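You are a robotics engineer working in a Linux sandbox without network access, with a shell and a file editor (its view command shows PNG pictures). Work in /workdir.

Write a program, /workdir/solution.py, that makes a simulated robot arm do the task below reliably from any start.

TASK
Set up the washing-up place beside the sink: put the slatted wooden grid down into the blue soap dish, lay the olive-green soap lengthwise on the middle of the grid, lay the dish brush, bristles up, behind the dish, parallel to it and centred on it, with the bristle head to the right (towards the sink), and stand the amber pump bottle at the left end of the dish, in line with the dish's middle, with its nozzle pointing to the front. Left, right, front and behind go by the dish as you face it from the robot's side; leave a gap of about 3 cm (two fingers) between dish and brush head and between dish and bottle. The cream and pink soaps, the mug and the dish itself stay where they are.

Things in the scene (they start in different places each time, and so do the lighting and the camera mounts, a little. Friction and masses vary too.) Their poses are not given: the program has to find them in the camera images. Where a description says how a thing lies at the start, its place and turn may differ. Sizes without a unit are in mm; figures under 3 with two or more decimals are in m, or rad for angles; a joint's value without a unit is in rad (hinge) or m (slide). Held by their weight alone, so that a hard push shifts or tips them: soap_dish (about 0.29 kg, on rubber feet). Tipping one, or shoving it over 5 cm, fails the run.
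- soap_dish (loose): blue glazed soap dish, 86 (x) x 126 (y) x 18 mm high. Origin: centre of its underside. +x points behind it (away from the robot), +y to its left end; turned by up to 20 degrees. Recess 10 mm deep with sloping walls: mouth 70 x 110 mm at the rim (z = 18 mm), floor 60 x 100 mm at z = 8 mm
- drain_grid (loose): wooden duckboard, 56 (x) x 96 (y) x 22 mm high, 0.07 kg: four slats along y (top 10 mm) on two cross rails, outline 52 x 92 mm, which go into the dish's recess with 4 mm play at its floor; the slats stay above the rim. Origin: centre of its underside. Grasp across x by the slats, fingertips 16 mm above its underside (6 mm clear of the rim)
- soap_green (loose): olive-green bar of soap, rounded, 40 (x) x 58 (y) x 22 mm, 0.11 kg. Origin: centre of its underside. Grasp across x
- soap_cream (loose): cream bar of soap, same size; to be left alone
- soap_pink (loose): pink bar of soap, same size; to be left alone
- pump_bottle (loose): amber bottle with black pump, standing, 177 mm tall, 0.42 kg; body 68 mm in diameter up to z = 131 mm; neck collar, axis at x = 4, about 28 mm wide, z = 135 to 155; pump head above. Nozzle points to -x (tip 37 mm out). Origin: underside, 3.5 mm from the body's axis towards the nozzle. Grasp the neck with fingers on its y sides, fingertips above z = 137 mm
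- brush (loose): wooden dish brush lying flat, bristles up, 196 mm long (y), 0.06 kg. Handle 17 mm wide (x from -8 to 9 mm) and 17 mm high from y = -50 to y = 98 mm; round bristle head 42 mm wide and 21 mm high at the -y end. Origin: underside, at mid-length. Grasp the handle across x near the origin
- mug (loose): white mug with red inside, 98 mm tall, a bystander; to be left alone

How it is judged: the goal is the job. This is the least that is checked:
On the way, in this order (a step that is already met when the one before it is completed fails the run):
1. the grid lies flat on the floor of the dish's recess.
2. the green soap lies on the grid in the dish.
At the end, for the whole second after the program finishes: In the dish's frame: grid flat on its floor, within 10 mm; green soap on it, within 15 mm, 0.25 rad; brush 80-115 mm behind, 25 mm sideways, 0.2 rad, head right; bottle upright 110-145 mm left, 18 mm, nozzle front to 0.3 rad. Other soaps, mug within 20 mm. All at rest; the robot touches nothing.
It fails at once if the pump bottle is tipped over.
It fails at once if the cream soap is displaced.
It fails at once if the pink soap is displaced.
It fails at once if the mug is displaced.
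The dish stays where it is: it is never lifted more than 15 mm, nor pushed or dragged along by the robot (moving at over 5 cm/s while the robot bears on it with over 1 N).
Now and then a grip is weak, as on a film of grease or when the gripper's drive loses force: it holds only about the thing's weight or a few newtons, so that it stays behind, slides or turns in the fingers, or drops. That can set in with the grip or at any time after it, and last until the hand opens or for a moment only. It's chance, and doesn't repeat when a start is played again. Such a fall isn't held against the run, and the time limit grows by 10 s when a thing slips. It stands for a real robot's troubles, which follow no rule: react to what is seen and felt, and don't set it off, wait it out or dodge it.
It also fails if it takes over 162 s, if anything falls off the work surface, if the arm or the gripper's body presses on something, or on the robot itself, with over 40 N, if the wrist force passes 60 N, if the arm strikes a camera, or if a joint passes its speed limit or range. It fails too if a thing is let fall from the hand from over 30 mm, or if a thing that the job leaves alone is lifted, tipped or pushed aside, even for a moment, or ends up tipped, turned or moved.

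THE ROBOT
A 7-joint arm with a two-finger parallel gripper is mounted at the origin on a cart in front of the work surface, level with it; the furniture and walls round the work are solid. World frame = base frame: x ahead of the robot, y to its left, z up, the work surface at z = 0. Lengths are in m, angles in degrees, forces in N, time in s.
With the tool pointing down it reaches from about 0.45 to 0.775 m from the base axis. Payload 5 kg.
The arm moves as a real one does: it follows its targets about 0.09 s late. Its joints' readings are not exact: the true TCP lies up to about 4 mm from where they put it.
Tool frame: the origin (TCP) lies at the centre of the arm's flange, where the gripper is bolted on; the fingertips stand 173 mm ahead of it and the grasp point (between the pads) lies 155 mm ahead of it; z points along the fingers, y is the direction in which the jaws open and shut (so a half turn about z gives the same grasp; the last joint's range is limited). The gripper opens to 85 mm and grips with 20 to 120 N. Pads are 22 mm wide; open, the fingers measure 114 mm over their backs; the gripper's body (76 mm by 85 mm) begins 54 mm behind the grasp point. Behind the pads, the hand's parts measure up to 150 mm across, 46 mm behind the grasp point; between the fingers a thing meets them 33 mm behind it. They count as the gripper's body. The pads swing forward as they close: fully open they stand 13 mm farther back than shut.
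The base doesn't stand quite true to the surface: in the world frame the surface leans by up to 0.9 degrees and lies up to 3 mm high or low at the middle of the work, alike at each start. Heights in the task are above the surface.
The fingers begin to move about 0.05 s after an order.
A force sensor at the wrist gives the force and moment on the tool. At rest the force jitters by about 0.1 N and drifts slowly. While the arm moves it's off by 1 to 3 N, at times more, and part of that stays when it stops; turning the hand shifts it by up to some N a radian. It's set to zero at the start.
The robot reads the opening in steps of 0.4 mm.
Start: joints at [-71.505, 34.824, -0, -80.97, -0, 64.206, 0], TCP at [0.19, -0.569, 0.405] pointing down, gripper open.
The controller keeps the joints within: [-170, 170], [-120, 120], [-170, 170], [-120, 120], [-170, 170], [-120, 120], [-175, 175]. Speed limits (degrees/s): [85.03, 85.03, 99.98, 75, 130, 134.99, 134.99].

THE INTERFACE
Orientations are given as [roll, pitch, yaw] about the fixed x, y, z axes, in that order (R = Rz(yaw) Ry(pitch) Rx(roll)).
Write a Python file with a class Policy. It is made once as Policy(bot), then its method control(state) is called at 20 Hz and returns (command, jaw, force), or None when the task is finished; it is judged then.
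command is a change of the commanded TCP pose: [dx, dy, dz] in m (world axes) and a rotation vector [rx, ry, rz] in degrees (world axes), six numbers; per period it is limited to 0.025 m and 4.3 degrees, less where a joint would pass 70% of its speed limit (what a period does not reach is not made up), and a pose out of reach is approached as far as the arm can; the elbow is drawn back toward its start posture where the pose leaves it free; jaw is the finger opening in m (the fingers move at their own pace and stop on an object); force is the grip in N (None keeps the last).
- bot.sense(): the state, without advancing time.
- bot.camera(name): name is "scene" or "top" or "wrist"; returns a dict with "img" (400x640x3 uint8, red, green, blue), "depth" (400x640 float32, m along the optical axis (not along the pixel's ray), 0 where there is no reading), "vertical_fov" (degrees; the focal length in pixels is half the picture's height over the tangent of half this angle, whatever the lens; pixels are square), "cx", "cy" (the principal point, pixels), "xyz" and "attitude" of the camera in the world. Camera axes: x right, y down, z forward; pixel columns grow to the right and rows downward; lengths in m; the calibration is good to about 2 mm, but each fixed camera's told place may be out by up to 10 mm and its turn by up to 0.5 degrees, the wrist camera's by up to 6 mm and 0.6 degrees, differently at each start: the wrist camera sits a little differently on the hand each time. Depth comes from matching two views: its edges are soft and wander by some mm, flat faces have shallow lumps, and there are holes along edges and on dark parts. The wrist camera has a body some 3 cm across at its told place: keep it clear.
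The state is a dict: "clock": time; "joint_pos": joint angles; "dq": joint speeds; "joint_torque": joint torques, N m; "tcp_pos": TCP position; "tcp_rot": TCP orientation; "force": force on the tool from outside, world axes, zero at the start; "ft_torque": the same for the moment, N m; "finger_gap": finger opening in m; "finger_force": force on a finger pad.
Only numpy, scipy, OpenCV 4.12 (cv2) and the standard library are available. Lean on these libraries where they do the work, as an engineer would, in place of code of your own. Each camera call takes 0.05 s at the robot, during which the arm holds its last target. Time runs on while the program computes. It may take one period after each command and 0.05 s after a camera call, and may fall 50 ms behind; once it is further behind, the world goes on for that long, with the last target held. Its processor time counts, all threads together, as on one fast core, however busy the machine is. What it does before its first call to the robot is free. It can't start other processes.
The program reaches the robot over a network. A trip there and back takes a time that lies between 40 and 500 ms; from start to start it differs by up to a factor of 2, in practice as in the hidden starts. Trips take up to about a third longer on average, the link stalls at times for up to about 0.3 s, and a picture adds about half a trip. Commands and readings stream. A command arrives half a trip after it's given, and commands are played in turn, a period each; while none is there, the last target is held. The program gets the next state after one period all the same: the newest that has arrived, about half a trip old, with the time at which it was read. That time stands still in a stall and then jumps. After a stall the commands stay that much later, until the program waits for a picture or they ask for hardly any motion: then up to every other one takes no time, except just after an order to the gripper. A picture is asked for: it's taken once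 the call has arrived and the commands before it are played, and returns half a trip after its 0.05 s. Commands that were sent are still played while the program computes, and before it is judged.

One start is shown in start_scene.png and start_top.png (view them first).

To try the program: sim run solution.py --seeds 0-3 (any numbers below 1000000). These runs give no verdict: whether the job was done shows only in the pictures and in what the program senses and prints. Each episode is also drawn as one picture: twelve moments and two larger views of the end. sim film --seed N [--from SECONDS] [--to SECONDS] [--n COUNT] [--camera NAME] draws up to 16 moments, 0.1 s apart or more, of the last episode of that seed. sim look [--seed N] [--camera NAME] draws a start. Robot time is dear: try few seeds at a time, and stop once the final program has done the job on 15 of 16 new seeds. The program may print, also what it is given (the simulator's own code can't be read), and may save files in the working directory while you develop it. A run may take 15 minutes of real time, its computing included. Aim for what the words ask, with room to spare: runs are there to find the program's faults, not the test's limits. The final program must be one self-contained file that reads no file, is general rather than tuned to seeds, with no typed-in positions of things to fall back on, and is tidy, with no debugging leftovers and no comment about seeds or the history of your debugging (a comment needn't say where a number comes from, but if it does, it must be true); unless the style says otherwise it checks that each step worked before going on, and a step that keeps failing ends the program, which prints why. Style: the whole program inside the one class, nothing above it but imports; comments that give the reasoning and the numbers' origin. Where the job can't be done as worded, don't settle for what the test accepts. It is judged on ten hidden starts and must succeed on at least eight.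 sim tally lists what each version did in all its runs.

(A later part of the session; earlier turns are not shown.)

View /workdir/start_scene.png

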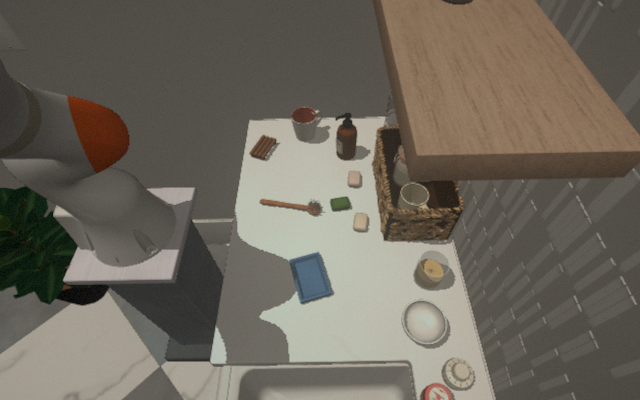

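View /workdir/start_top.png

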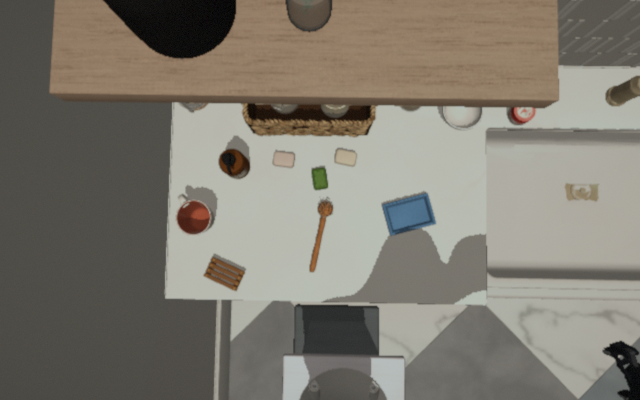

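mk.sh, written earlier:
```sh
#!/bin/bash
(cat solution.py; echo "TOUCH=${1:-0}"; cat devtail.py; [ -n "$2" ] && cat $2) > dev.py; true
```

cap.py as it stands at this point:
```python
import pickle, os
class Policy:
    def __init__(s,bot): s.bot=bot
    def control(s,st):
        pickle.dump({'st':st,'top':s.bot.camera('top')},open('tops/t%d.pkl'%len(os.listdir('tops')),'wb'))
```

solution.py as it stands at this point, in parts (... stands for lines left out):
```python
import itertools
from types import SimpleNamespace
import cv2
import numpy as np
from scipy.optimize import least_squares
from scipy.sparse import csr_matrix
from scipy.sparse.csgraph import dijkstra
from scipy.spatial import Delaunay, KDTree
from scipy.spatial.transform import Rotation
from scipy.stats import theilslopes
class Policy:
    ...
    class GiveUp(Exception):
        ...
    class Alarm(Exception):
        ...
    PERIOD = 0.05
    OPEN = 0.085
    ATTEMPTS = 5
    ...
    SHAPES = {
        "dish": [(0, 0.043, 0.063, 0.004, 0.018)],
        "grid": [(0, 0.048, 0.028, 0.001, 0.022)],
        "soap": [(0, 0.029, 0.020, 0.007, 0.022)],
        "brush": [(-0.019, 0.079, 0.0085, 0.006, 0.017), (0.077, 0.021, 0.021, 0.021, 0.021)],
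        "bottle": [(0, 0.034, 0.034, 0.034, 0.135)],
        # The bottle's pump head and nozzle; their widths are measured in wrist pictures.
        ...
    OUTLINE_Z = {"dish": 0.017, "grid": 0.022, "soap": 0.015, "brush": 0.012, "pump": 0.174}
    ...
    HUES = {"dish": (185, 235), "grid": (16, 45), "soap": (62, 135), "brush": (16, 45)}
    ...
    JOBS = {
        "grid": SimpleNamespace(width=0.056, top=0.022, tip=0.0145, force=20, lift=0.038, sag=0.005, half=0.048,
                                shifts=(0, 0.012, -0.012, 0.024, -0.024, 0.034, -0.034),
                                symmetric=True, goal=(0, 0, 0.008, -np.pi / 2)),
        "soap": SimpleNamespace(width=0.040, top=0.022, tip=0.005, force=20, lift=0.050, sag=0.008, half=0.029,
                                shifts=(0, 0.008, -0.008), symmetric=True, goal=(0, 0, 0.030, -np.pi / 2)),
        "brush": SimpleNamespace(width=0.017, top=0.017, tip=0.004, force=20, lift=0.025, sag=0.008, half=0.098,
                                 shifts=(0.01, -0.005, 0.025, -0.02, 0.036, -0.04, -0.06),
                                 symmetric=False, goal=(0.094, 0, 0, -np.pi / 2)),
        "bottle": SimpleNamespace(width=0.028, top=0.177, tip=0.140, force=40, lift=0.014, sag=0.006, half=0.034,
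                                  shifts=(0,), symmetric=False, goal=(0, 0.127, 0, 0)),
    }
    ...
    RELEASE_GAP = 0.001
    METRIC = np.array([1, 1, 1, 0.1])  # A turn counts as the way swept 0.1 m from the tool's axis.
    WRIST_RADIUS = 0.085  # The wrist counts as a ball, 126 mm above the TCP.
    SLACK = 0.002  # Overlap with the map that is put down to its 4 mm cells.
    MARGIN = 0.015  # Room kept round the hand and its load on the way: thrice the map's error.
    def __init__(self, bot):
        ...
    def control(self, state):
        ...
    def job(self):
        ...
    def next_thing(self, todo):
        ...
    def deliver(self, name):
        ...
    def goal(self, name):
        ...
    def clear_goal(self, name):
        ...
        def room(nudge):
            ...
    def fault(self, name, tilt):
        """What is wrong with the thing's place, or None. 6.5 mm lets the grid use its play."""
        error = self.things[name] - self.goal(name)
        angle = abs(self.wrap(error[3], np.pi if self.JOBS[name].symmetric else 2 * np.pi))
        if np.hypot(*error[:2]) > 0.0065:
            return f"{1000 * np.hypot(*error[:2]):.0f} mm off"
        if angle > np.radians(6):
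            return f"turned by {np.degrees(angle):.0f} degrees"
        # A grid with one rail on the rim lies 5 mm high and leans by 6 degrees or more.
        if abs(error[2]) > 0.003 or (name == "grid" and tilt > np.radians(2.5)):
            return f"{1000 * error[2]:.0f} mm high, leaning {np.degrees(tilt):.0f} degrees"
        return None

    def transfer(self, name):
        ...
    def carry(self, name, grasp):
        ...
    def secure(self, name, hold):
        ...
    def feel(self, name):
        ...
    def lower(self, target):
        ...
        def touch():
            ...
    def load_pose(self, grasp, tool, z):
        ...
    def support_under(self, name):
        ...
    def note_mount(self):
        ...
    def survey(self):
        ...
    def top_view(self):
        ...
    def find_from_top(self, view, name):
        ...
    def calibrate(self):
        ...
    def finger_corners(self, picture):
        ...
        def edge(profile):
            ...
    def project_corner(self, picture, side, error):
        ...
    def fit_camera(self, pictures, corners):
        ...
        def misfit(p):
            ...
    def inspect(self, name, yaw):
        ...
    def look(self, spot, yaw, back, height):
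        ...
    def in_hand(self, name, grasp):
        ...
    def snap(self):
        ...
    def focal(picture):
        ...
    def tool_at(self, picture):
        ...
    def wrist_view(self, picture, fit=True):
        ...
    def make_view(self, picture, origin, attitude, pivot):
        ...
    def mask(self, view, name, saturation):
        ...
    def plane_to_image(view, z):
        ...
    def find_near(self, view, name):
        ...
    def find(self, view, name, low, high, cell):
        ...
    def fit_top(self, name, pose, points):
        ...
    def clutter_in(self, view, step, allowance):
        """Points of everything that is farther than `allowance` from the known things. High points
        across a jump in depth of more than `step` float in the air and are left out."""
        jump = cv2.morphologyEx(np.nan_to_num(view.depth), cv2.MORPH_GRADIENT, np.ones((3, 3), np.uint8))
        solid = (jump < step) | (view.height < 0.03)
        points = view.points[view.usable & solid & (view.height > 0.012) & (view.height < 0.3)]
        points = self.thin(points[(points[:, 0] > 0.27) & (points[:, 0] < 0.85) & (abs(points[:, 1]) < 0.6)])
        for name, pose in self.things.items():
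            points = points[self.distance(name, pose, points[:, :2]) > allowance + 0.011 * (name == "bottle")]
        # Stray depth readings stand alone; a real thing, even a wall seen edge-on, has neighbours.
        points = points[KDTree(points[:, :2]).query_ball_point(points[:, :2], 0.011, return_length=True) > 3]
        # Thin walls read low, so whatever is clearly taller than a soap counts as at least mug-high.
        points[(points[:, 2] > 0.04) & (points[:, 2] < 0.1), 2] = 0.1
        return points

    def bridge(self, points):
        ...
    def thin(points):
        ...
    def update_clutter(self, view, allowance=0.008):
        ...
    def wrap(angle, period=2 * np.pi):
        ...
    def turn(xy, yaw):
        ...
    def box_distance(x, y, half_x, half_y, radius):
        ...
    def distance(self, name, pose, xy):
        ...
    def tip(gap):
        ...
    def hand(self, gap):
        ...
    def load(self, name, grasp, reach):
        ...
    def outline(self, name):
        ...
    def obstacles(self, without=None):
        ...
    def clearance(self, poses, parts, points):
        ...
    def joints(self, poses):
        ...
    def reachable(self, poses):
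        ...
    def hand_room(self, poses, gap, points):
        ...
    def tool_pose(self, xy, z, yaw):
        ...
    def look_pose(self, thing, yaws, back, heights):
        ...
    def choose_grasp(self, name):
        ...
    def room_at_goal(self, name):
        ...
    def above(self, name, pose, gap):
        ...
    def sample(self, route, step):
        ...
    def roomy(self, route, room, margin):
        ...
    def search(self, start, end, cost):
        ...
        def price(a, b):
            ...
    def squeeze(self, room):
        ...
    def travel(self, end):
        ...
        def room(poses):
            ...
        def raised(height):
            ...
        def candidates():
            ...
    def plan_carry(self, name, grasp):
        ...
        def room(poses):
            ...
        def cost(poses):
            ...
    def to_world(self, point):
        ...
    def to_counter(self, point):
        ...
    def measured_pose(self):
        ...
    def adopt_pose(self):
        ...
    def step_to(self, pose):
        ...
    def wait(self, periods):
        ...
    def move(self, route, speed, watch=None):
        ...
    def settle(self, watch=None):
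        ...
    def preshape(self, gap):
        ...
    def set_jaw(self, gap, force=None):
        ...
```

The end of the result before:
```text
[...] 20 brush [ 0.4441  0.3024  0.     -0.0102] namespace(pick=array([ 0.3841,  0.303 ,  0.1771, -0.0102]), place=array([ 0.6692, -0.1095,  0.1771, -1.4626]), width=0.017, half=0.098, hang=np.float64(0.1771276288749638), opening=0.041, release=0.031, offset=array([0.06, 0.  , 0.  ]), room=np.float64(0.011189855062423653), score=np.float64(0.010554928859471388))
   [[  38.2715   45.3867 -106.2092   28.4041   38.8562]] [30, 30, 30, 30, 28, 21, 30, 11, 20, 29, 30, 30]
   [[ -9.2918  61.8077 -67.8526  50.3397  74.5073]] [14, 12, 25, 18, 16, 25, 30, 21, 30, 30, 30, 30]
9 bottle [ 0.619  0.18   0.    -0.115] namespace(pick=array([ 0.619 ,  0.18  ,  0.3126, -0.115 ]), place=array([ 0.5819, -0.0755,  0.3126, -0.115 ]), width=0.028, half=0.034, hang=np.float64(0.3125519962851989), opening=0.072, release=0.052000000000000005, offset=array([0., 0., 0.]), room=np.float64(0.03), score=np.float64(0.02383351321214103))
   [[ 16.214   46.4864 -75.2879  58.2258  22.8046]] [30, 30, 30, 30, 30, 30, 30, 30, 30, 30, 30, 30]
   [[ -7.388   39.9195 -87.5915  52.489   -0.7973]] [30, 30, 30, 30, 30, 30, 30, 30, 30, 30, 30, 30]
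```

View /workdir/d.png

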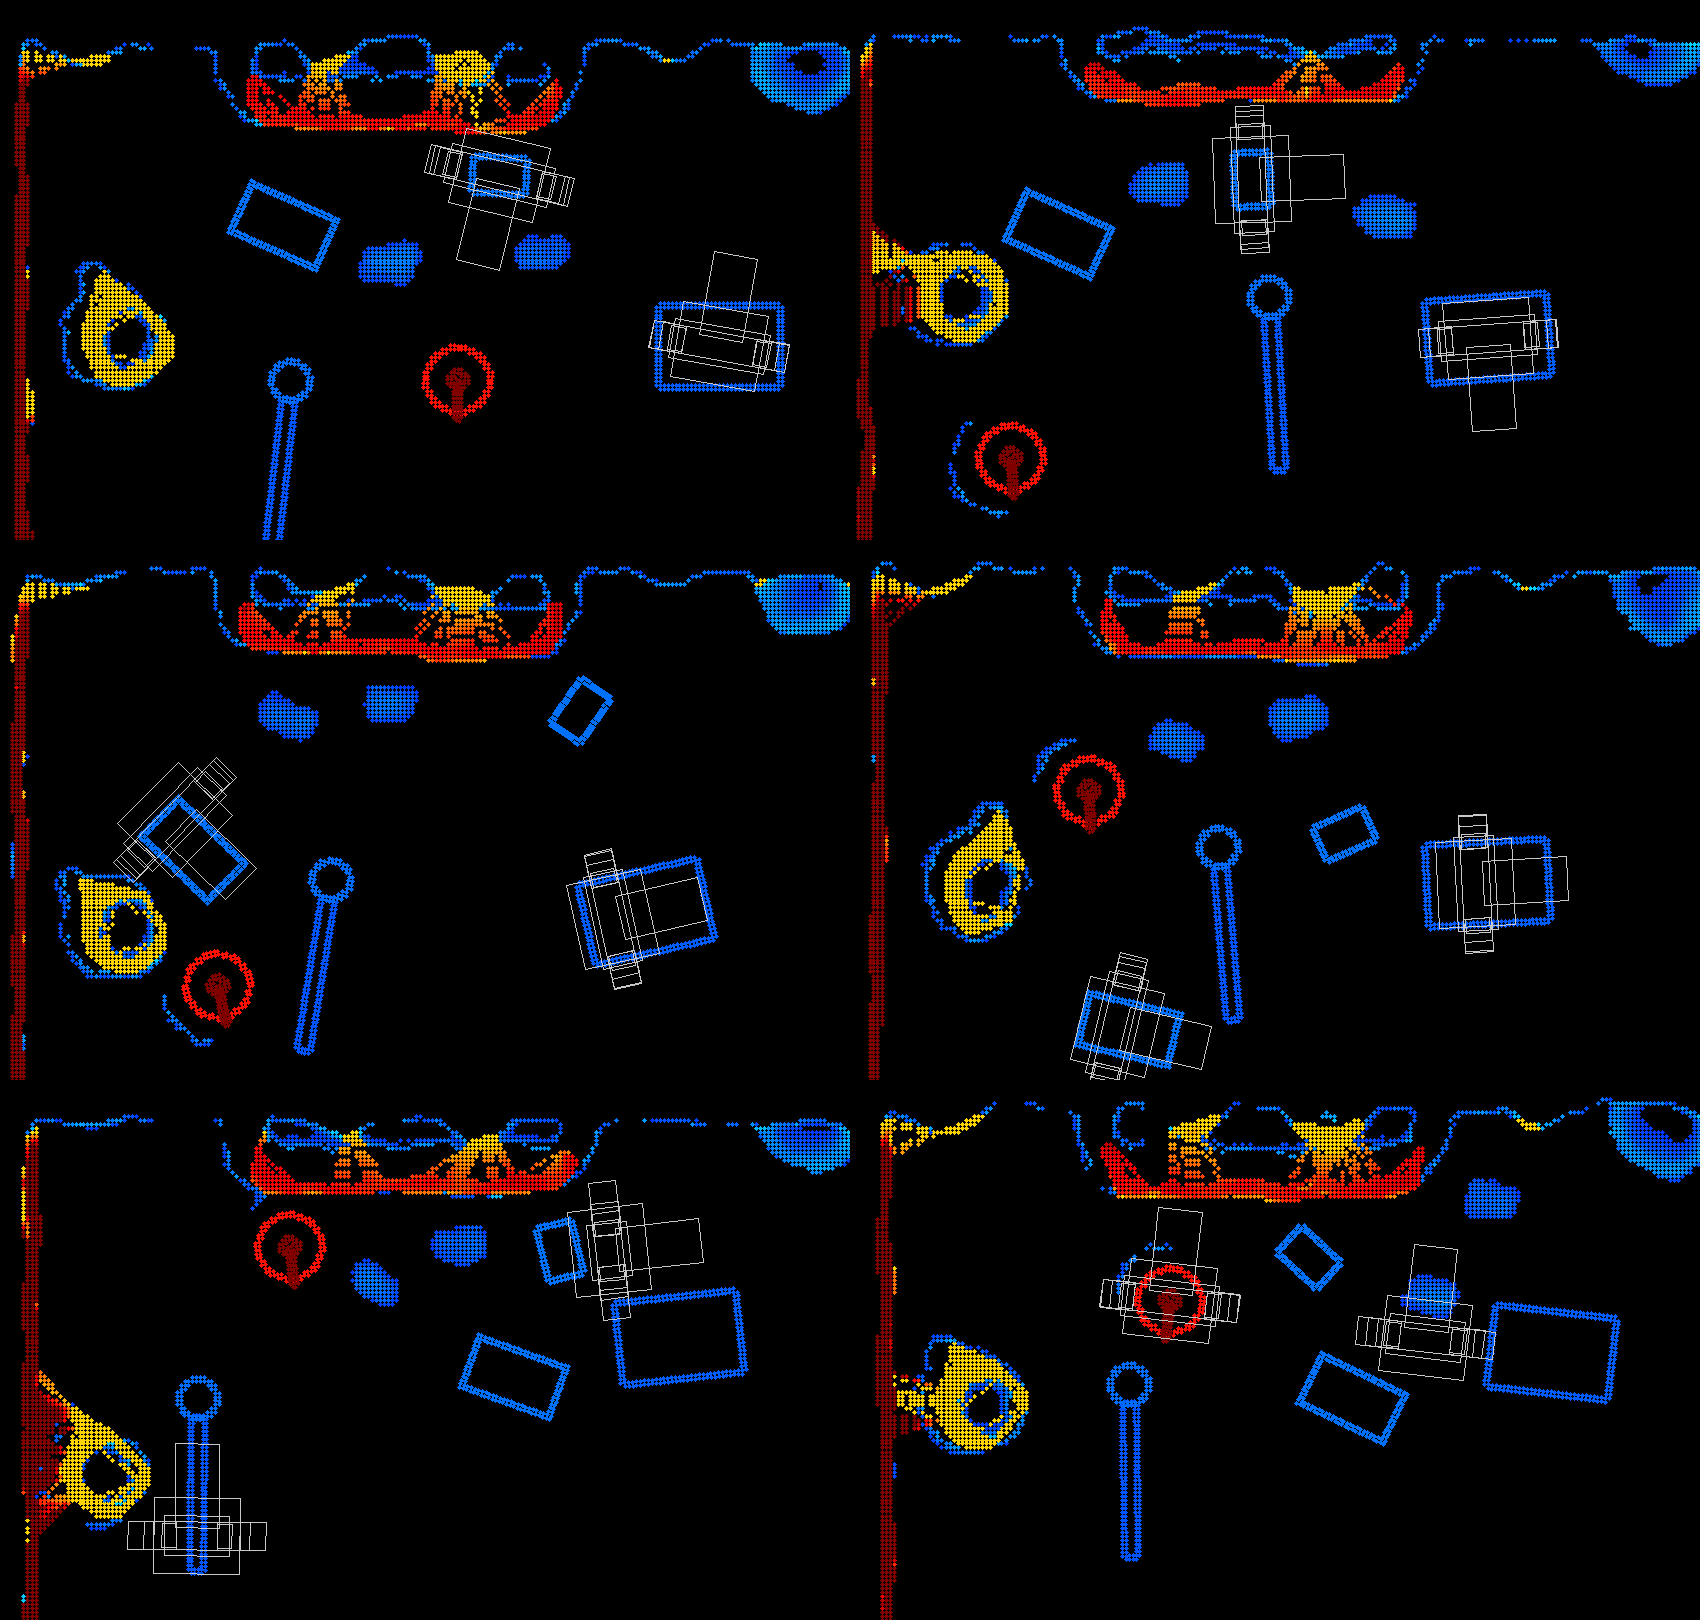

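```bash
cd /workdir; python3 - <<'E'
s=open('solution.py').read()
def rep(a,b,n=1):
    global s
    assert s.count(a)==n,(a,s.count(a))
    s=s.replace(a,b)
rep('''        solid = (jump < step) | (view.height < 0.03)
''','''        solid = (jump < step) | (cv2.dilate(np.nan_to_num(view.height, nan=1.0), np.ones((7, 7), np.uint8)) < 0.04)
''')
rep('''High points
        across a jump in depth of more than `step` float in the air and are left out."""''','''Beside tall
        things, points across a jump in depth of more than `step` float in the air and are left out."""''')
rep('''or None. 6.5 mm lets the grid use its play."""''','''or None. 6.5 mm lets the grid use its play; a goal
        that had to be shifted leaves less to spare."""''')
rep("if np.hypot(*error[:2]) > 0.0065:","if np.hypot(*error[:2]) > (0.0065 if np.linalg.norm(self.nudges.get(name, 0)) < 0.008 else 0.0035):")
open('solution.py','w').write(s)
E
for i in 109 110 113 114 116 120 121 125; do sim look --seed $i --camera top | python3 -c "
import sys,cv2,pickle,numpy as np
im=cv2.imread(sys.stdin.read().split()[-1])[...,::-1].astype(float)
print($i,np.argmin([abs(pickle.load(open('tops/t%d.pkl'%k,'rb'))['top']['img']-im).mean() for k in range(30)]))"; done
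```

```text
109 9
110 10
113 13
114 15
116 16
120 20
121 21
125 25
```

```bash
cd /workdir; ./mk.sh 0; sim run dev.py --seeds 109,110,116,125
```

```text
seed 109: ran (65.42 s, 1.72 s of it while the program computed)
  peaks (forces smoothed over 0.04 s; joint_speed as a share of its limit): {'wrist_N': 6.37, 'joint_speed': 0.54}
  printed:
    5.3 cal [-0.0012 -0.0036  0.0024] [ 0.3925 -0.2212 -0.1784] [-0.7568 -0.3132  0.    ] 0.003 dish [ 0.5746 -0.1892  0.     -0.1261]
    5.3 next grid cpu 0.12
    7.2 saw grid [0.5296 0.0127 0.0001 1.1191] moved [1.  2.6] score 0.97 rawz -0.0001 tilt 0.2 ERR 
    9.1 grip grid room 0.030 open 0.080 [0. 0. 0.] gap 0.0553 ff 20.2 [-0.4715  0.0498  4.9022]
    9.1 route 2 lift 0.038 cpu 0.24
    10.4   hold {'sag': 0.0, 'front': 0.0482, 'middle': 0.0007, 'slope': -0.0007} [ 0.8 -0.4 -0.8] ff 21.4 gap 0.0553
    12.4   hold {'sag': 0.0, 'front': 0.0479, 'middle': 0.0007, 'slope': -0.0006} [ 0.5 -0.3 -0.5] ff 21.4 gap 0.0553
    13.8   lowered, short by 0.0000 [-0.1 -0.2 -0.1]
    15.5 saw grid [ 0.5744 -0.1891  0.0076  1.4429] moved [-0.3  0.1] score 0.98 rawz 0.0083 tilt 0.2 ERR [-0.3  0.1 -0.4 -0.1]
    15.5 next soap cpu 0.11
    19.7 saw soap [ 0.6686  0.0544 -0.0011  0.8098] moved [-1.2  0.9] score 0.94 rawz 0.0003 tilt 0.6 ERR 
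    22.5 grip soap room 0.011 open 0.064 [-0.008   0.     -3.1416] gap 0.0396 ff 21.5 [0.2995 0.0452 2.9786]
    22.5 route 4 lift 0.050 cpu 0.32
    24.1   hold {'sag': 0.0, 'front': 0.0201, 'middle': -0.0003, 'slope': 0.003} [ 0.2  0.2 -1. ] ff 21.1 gap 0.0396
    27.0   hold {'sag': 0.0, 'front': 0.0199, 'middle': -0.0003, 'slope': 0.0048} [-0.2  0.3 -0.9] ff 21.1 gap 0.0396
    28.2   lowered, short by 0.0000 [ 0.3 -0.1 -0.1]
    29.9 saw soap [ 0.5745 -0.1881  0.0295  1.4382] moved [-0.2  1.1] score 0.84 rawz 0.0307 tilt 0.6 ERR [-0.3  1.1 -0.5 -0.4]
    29.9 next brush cpu 0.16
    32.2 saw brush [0.4675 0.2361 0.0005 0.0037] moved [1.8 4. ] score 0.93 rawz -0.0008 tilt 2.4 ERR 
    34.5 grip brush room 0.017 open 0.041 [-0.01  0.    0.  ] gap 0.0165 ff 20.7 [-0.1699 -0.0933  2.5484]
    34.5 route 7 lift 0.050 cpu 3.82
    37.0   hold {'sag': 0.0018, 'front': 0.0864, 'middle': 0.0018, 'slope': -0.0102} [ 0.2 -0.4 -0.6] ff 20.3 gap 0.0165
    44.0   hold {'sag': 0.0019, 'front': 0.0862, 'middle': 0.0019, 'slope': -0.0101} [-0.1  0.  -0.6] ff 20.3 gap 0.0165
    45.8   lowered, short by 0.0000 [ 0.2  0.  -0.1]
    47.9 saw brush [ 0.6678 -0.2008 -0.0005  4.5835] moved [-0.1  0.2] score 0.85 rawz -0.0008 tilt 1.2 ERR [-0.1  0.2 -0.5 -0.2]
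    47.9 next bottle cpu 0.02
    A bystander is in the way: the bottle goes 15 mm beside its proper place.
    52.7 saw bottle [0.6295 0.1941 0.0004 0.7284] moved [3.2 4.7] score 0.88 rawz -0.0002 tilt 0.1 ERR 
    55.9 grip bottle room 0.030 open 0.072 [0. 0. 0.] gap 0.0276 ff 39.0 [-0.4542  0.2437  5.2226]
    55.9 route 3 lift 0.014 cpu 0.22
    56.9   hold {'sag': 0.0, 'front': 0.0096, 'middle': 0.001, 'slope': -0.0061} [ 0.5 -0.4 -4.1] ff 39.6 gap 0.0273
    61.0   hold {'sag': 0.0, 'front': 0.01, 'middle': 0.001, 'slope': -0.024} [ 0.  -0.2 -3.9] ff 39.7 gap 0.0273
    62.1   lowered, short by 0.0000 [ 0.3  0.1 -0.3]
    64.0 saw bottle [ 0.5808 -0.0555 -0.0003  6.1313] moved [ 3.3 -0. ] score 0.89 rawz -0.0002 tilt 0.5 ERR [ 3.2  0.4 -0.3 -1.5]
    Done: grid, soap, brush and bottle were each seen in place.
    64.0 saved 9 trip 0.25
seed 110: ran (69.63 s, 2.58 s of it while the program computed)
  peaks (forces smoothed over 0.04 s; joint_speed as a share of its limit): {'wrist_N': 9.71, 'joint_speed': 0.53}
  printed:
    4.8 cal [0.0039 0.0014 0.0045] [ 0.0086 -0.2238  0.1864] [-0.8007 -0.3059  0.    ] 0.0027 dish [ 0.5134 -0.2195  0.     -0.0072]
    4.8 next grid cpu 0.14
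    8.4 saw grid [0.6341 0.2184 0.0006 1.1461] moved [0.2 2.2] score 0.98 rawz -0.0000 tilt 0.1 ERR 
    10.2 grip grid room 0.028 open 0.080 [0. 0. 0.] gap 0.0553 ff 21.2 [-1.106   1.7815  2.8019]
    10.2 route 7 lift 0.038 cpu 1.07
    11.7   hold {'sag': 0.0, 'front': 0.0475, 'middle': 0.0003, 'slope': -0.0052} [-0.8  1.5 -0.9] ff 21.3 gap 0.0553
    17.0   hold {'sag': 0.0, 'front': 0.0477, 'middle': 0.0003, 'slope': -0.0047} [-0.9  1.6 -0.6] ff 21.4 gap 0.0553
    18.4   lowered, short by 0.0000 [-0.5 -0.4  0. ]
    20.1 saw grid [ 0.5131 -0.2197  0.0076  1.5615] moved [-0.2 -0.3] score 0.99 rawz 0.0084 tilt 0.0 ERR [-0.2 -0.3 -0.4 -0.1]
    20.1 next brush cpu 0.22
    23.8 saw brush [0.4011 0.2209 0.0007 6.1584] moved [-1.  3.] score 0.86 rawz -0.0009 tilt 1.7 ERR 
    26.0 grip brush room 0.017 open 0.041 [ 0.01    0.     -3.1416] gap 0.0165 ff 20.7 [-2.1472  0.4648  4.4525]
    26.0 route 15 lift 0.050 cpu 6.08
    29.1   hold {'sag': 0.0016, 'front': 0.0988, 'middle': 0.0016, 'slope': 0.0132} [-1.5  0.3 -0.5] ff 20.2 gap 0.0165
    37.8   hold {'sag': 0.0017, 'front': 0.0988, 'middle': 0.0017, 'slope': 0.0137} [-1.1  1.4 -0.7] ff 20.2 gap 0.0165
    39.6   lowered, short by 0.0000 [-0.1 -0.2  0.1]
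    41.7 saw brush [ 0.6071 -0.2194 -0.0005  4.7044] moved [-0.3  0.8] score 0.92 rawz -0.0006 tilt 0.5 ERR [-0.3  0.8 -0.5 -0. ]
    41.7 next bottle cpu 0.12
    44.4 saw bottle [ 0.4816  0.0436 -0.0002  6.178 ] moved [1.8 4.7] score 0.90 rawz 0.0001 tilt 0.2 ERR 
    46.4 grip bottle room 0.030 open 0.072 [0. 0. 0.] gap 0.0276 ff 38.8 [-1.295   0.7253  9.5674]
    46.4 route 2 lift 0.014 cpu 0.01
    47.2   hold {'sag': 0.0, 'front': 0.0096, 'middle': 0.0007, 'slope': -0.0255} [ 0.1  0.9 -4. ] ff 39.6 gap 0.0276
    49.4   hold {'sag': 0.0, 'front': 0.0097, 'middle': 0.0007, 'slope': -0.017} [-0.   1.1 -4. ] ff 39.6 gap 0.0276
    50.5   lowered, short by 0.0000 [ 0.1 -0.1 -0.1]
    52.2 saw bottle [ 0.5173 -0.092  -0.0003 -0.0188] moved [3.  0.5] score 0.92 rawz 0.0002 tilt 0.5 ERR [ 3.   0.5 -0.3 -0.7]
    52.2 next soap cpu 0.11
    55.4 saw soap [0.6835 0.0004 0.0002 1.5043] moved [-0.7 -0.1] score 0.98 rawz 0.0005 tilt 0.6 ERR 
    57.8 grip soap room 0.002 open 0.082 [ 0.      0.     -1.4808] gap 0.0591 ff 19.7 [-2.771   0.4992  6.0855]
    57.8 route 5 lift 0.050 cpu 0.78
    59.4   hold {'sag': 0.0, 'front': 0.0211, 'middle': 0.0002, 'slope': 0.0019} [-1.5  0.5 -1.2] ff 21.1 gap 0.0588
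    65.2   hold {'sag': 0.0, 'front': 0.021, 'middle': 0.0001, 'slope': 0.0023} [ 0.2  1.  -1.1] ff 21.1 gap 0.0588
    66.5   lowered, short by 0.0000 [-0.2 -0.2 -0. ]
    68.3 saw soap [ 0.5133 -0.2197  0.0295  1.5676] moved [-0.  -0.2] score 0.81 rawz 0.0308 tilt 0.3 ERR [-0.  -0.2 -0.5  0.2]
    Done: grid, soap, brush and bottle were each seen in place.
    68.3 saved 10 trip 0.2
seed 116: ran (33.93 s, 0.68 s of it while the program computed)
  peaks (forces smoothed over 0.04 s; joint_speed as a share of its limit): {'wrist_N': 6.94, 'joint_speed': 0.47}
  printed:
    4.6 cal [-0.0043  0.004   0.0005] [ 0.0788 -0.3118 -0.3412] [-0.8451 -0.3018  0.    ] 0.0019 dish [ 0.4714 -0.2896  0.      0.309 ]
    4.6 next grid cpu 0.14
    7.5 saw grid [0.4793 0.2597 0.0011 1.2389] moved [-2.4  3.9] score 0.99 rawz 0.0001 tilt 0.2 ERR 
    9.2 grip grid room 0.028 open 0.080 [0. 0. 0.] gap 0.0553 ff 20.3 [-2.1367  0.2568  5.2996]
    9.2 route 2 lift 0.038 cpu 0.78
    10.5   hold {'sag': 0.0, 'front': 0.0476, 'middle': 0.0001, 'slope': -0.0059} [-1.   0.4 -0.6] ff 21.4 gap 0.0553
    14.0   hold {'sag': 0.0, 'front': 0.0477, 'middle': 0.0002, 'slope': -0.0062} [-1.3  0.1 -0.5] ff 21.4 gap 0.0553
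    15.5   lowered, short by 0.0000 [ 0.  -0.1 -0.2]
    17.4 saw grid [ 0.4712 -0.2897  0.0077  1.8776] moved [-0.3 -0.2] score 0.99 rawz 0.0085 tilt 0.1 ERR [-0.3 -0.1 -0.3 -0.1]
    17.4 next soap cpu 0.10
    19.6 saw soap [0.6203 0.1071 0.0004 2.7526] moved [-2.7  2.7] score 0.96 rawz 0.0004 tilt 0.1 ERR 
    21.5 grip soap room 0.014 open 0.064 [0. 0. 0.] gap 0.0396 ff 20.9 [-0.9306 -0.2554  2.1215]
    21.5 route 4 lift 0.050 cpu 0.32
    23.0   hold {'sag': 0.0, 'front': 0.0294, 'middle': -0.0003, 'slope': -0.0023} [-0.9 -0.4 -1.1] ff 20.5 gap 0.0396
    27.0   hold {'sag': 0.0, 'front': 0.0293, 'middle': -0.0003, 'slope': -0.0019} [-1.2  0.  -1. ] ff 20.5 gap 0.0396
    28.3   lowered, short by 0.0000 [ 0.   0.  -0.4]
    30.2 saw soap [ 0.4709 -0.2895  0.0295  1.8806] moved [-0.5  0.1] score 0.86 rawz 0.0309 tilt 0.4 ERR [-0.5  0.2 -0.5  0. ]
    30.2 next brush cpu 0.14
    32.2 saw brush [0.4651 0.0361 0.0002 6.1174] moved [-2.3  1.8] score 0.95 rawz -0.0008 tilt 1.0 ERR 
    Stopped: there is no free way for the hand.
    32.6 saved 7 trip 0.15000000000000002
seed 125: ran (62.7 s, 1.21 s of it while the program computed)
  peaks (forces smoothed over 0.04 s; joint_speed as a share of its limit): {'wrist_N': 9.87, 'joint_speed': 0.55}
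  printed:
    4.9 cal [-0.0009 -0.0013  0.0018] [-0.1243  0.2072 -0.0191] [-0.7628 -0.3121  0.    ] 0.0027 dish [ 0.5223 -0.1962  0.     -0.2323]
    4.9 next grid cpu 0.14
    7.6 saw grid [0.6108 0.3205 0.0005 3.0728] moved [ 1.1 -1.1] score 0.98 rawz 0.0000 tilt 0.3 ERR 
    9.3 grip grid room 0.030 open 0.080 [-0.      0.     -3.1416] gap 0.0553 ff 21.3 [-0.8844  0.3194  3.0488]
    9.3 route 4 lift 0.038 cpu 1.10
    10.7   hold {'sag': 0.0, 'front': 0.0475, 'middle': 0.0004, 'slope': 0.0014} [-0.7  0.4 -0.7] ff 21.3 gap 0.0553
    15.3   hold {'sag': 0.0, 'front': 0.0474, 'middle': 0.0003, 'slope': 0.0018} [-1.1 -0.5 -0.6] ff 21.4 gap 0.0553
    16.7   lowered, short by 0.0000 [ 0.3  0.2 -0.2]
    18.5 saw grid [ 0.522  -0.1967  0.0078  1.3392] moved [-0.4 -0.5] score 0.98 rawz 0.0084 tilt 0.2 ERR [-0.2 -0.6 -0.2  0. ]
    18.5 next soap cpu 0.09
    20.8 saw soap [ 0.5619  0.1443 -0.0005 -0.0432] moved [0.2 1.2] score 0.98 rawz 0.0004 tilt 0.2 ERR 
    22.8 grip soap room 0.030 open 0.064 [0. 0. 0.] gap 0.0396 ff 20.6 [-0.6737 -0.0707  3.7125]
    22.8 route 4 lift 0.050 cpu 0.42
    24.4   hold {'sag': 0.0, 'front': 0.0292, 'middle': -0.0002, 'slope': 0.0031} [-0.5  0.1 -1.4] ff 20.3 gap 0.0396
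    28.3   hold {'sag': 0.0, 'front': 0.0293, 'middle': -0.0002, 'slope': 0.0036} [-0.7 -0.3 -1. ] ff 20.3 gap 0.0396
    29.5   lowered, short by 0.0000 [-0.3 -0.1 -0.4]
    31.1 saw soap [ 0.5221 -0.1964  0.0298  1.3362] moved [-0.3 -0.2] score 0.86 rawz 0.0307 tilt 0.6 ERR [-0.2 -0.3 -0.2 -0.1]
    31.1 next brush cpu 0.14
    33.2 saw brush [ 0.4312 -0.0072 -0.0004  0.1115] moved [0.5 1.2] score 0.90 rawz -0.0006 tilt 1.9 ERR 
    35.5 grip brush room 0.017 open 0.041 [-0.01  0.    0.  ] gap 0.0165 ff 20.6 [-1.4937  0.472   6.159 ]
    35.5 route 7 lift 0.025 cpu 1.54
    36.9   hold {'sag': 0.0017, 'front': 0.0873, 'middle': 0.0017, 'slope': -0.0075} [-0.5  0.3 -0.6] ff 19.8 gap 0.0165
    43.7   hold {'sag': 0.0018, 'front': 0.088, 'middle': 0.0018, 'slope': -0.0082} [-0.1 -0.3 -0.8] ff 19.8 gap 0.0165
    45.0   lowered, short by 0.0000 [0.1 0.1 0.1]
    47.1 saw brush [ 0.6137 -0.2187 -0.0006  4.4752] moved [-0.1 -0.8] score 0.87 rawz -0.0004 tilt 1.6 ERR [ 0.1 -0.8 -0.6 -0.3]
    47.1 next bottle cpu 0.02
    A bystander is in the way: the bottle goes 17 mm beside its proper place.
    51.5 saw bottle [0.4175 0.2085 0.0006 5.9107] moved [1.5 2.8] score 0.89 rawz -0.0000 tilt 1.9 ERR 
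    53.5 grip bottle room 0.030 open 0.072 [0. 0. 0.] gap 0.0276 ff 38.8 [-1.9621 -1.1208  9.4651]
    53.5 route 3 lift 0.014 cpu 0.15
    54.3   hold {'sag': 0.0, 'front': 0.0095, 'middle': 0.0008, 'slope': -0.0004} [-0.4  0.1 -4. ] ff 39.6 gap 0.0276
    58.5   hold {'sag': 0.0, 'front': 0.01, 'middle': 0.0007, 'slope': -0.0114} [-0.6  0.1 -4.1] ff 39.7 gap 0.0276
    59.6   lowered, short by 0.0000 [ 0.1  0.1 -0.3]
    61.3 saw bottle [ 0.5386 -0.0804 -0.0002  6.053 ] moved [ 2.9 -1.3] score 0.89 rawz 0.0001 tilt 2.8 ERR [ 3.1 -0.6 -0.2  0.1]
    Done: grid, soap, brush and bottle were each seen in place.
    61.3 saved 8 trip 0.15000000000000002
seed 109 drawn, picture: /workdir/pics/film_41_109.png
seed 110 drawn, picture: /workdir/pics/film_41_110.png
seed 116 drawn, picture: /workdir/pics/film_41_116.png
seed 125 drawn, picture: /workdir/pics/film_41_125.png
4 run
```

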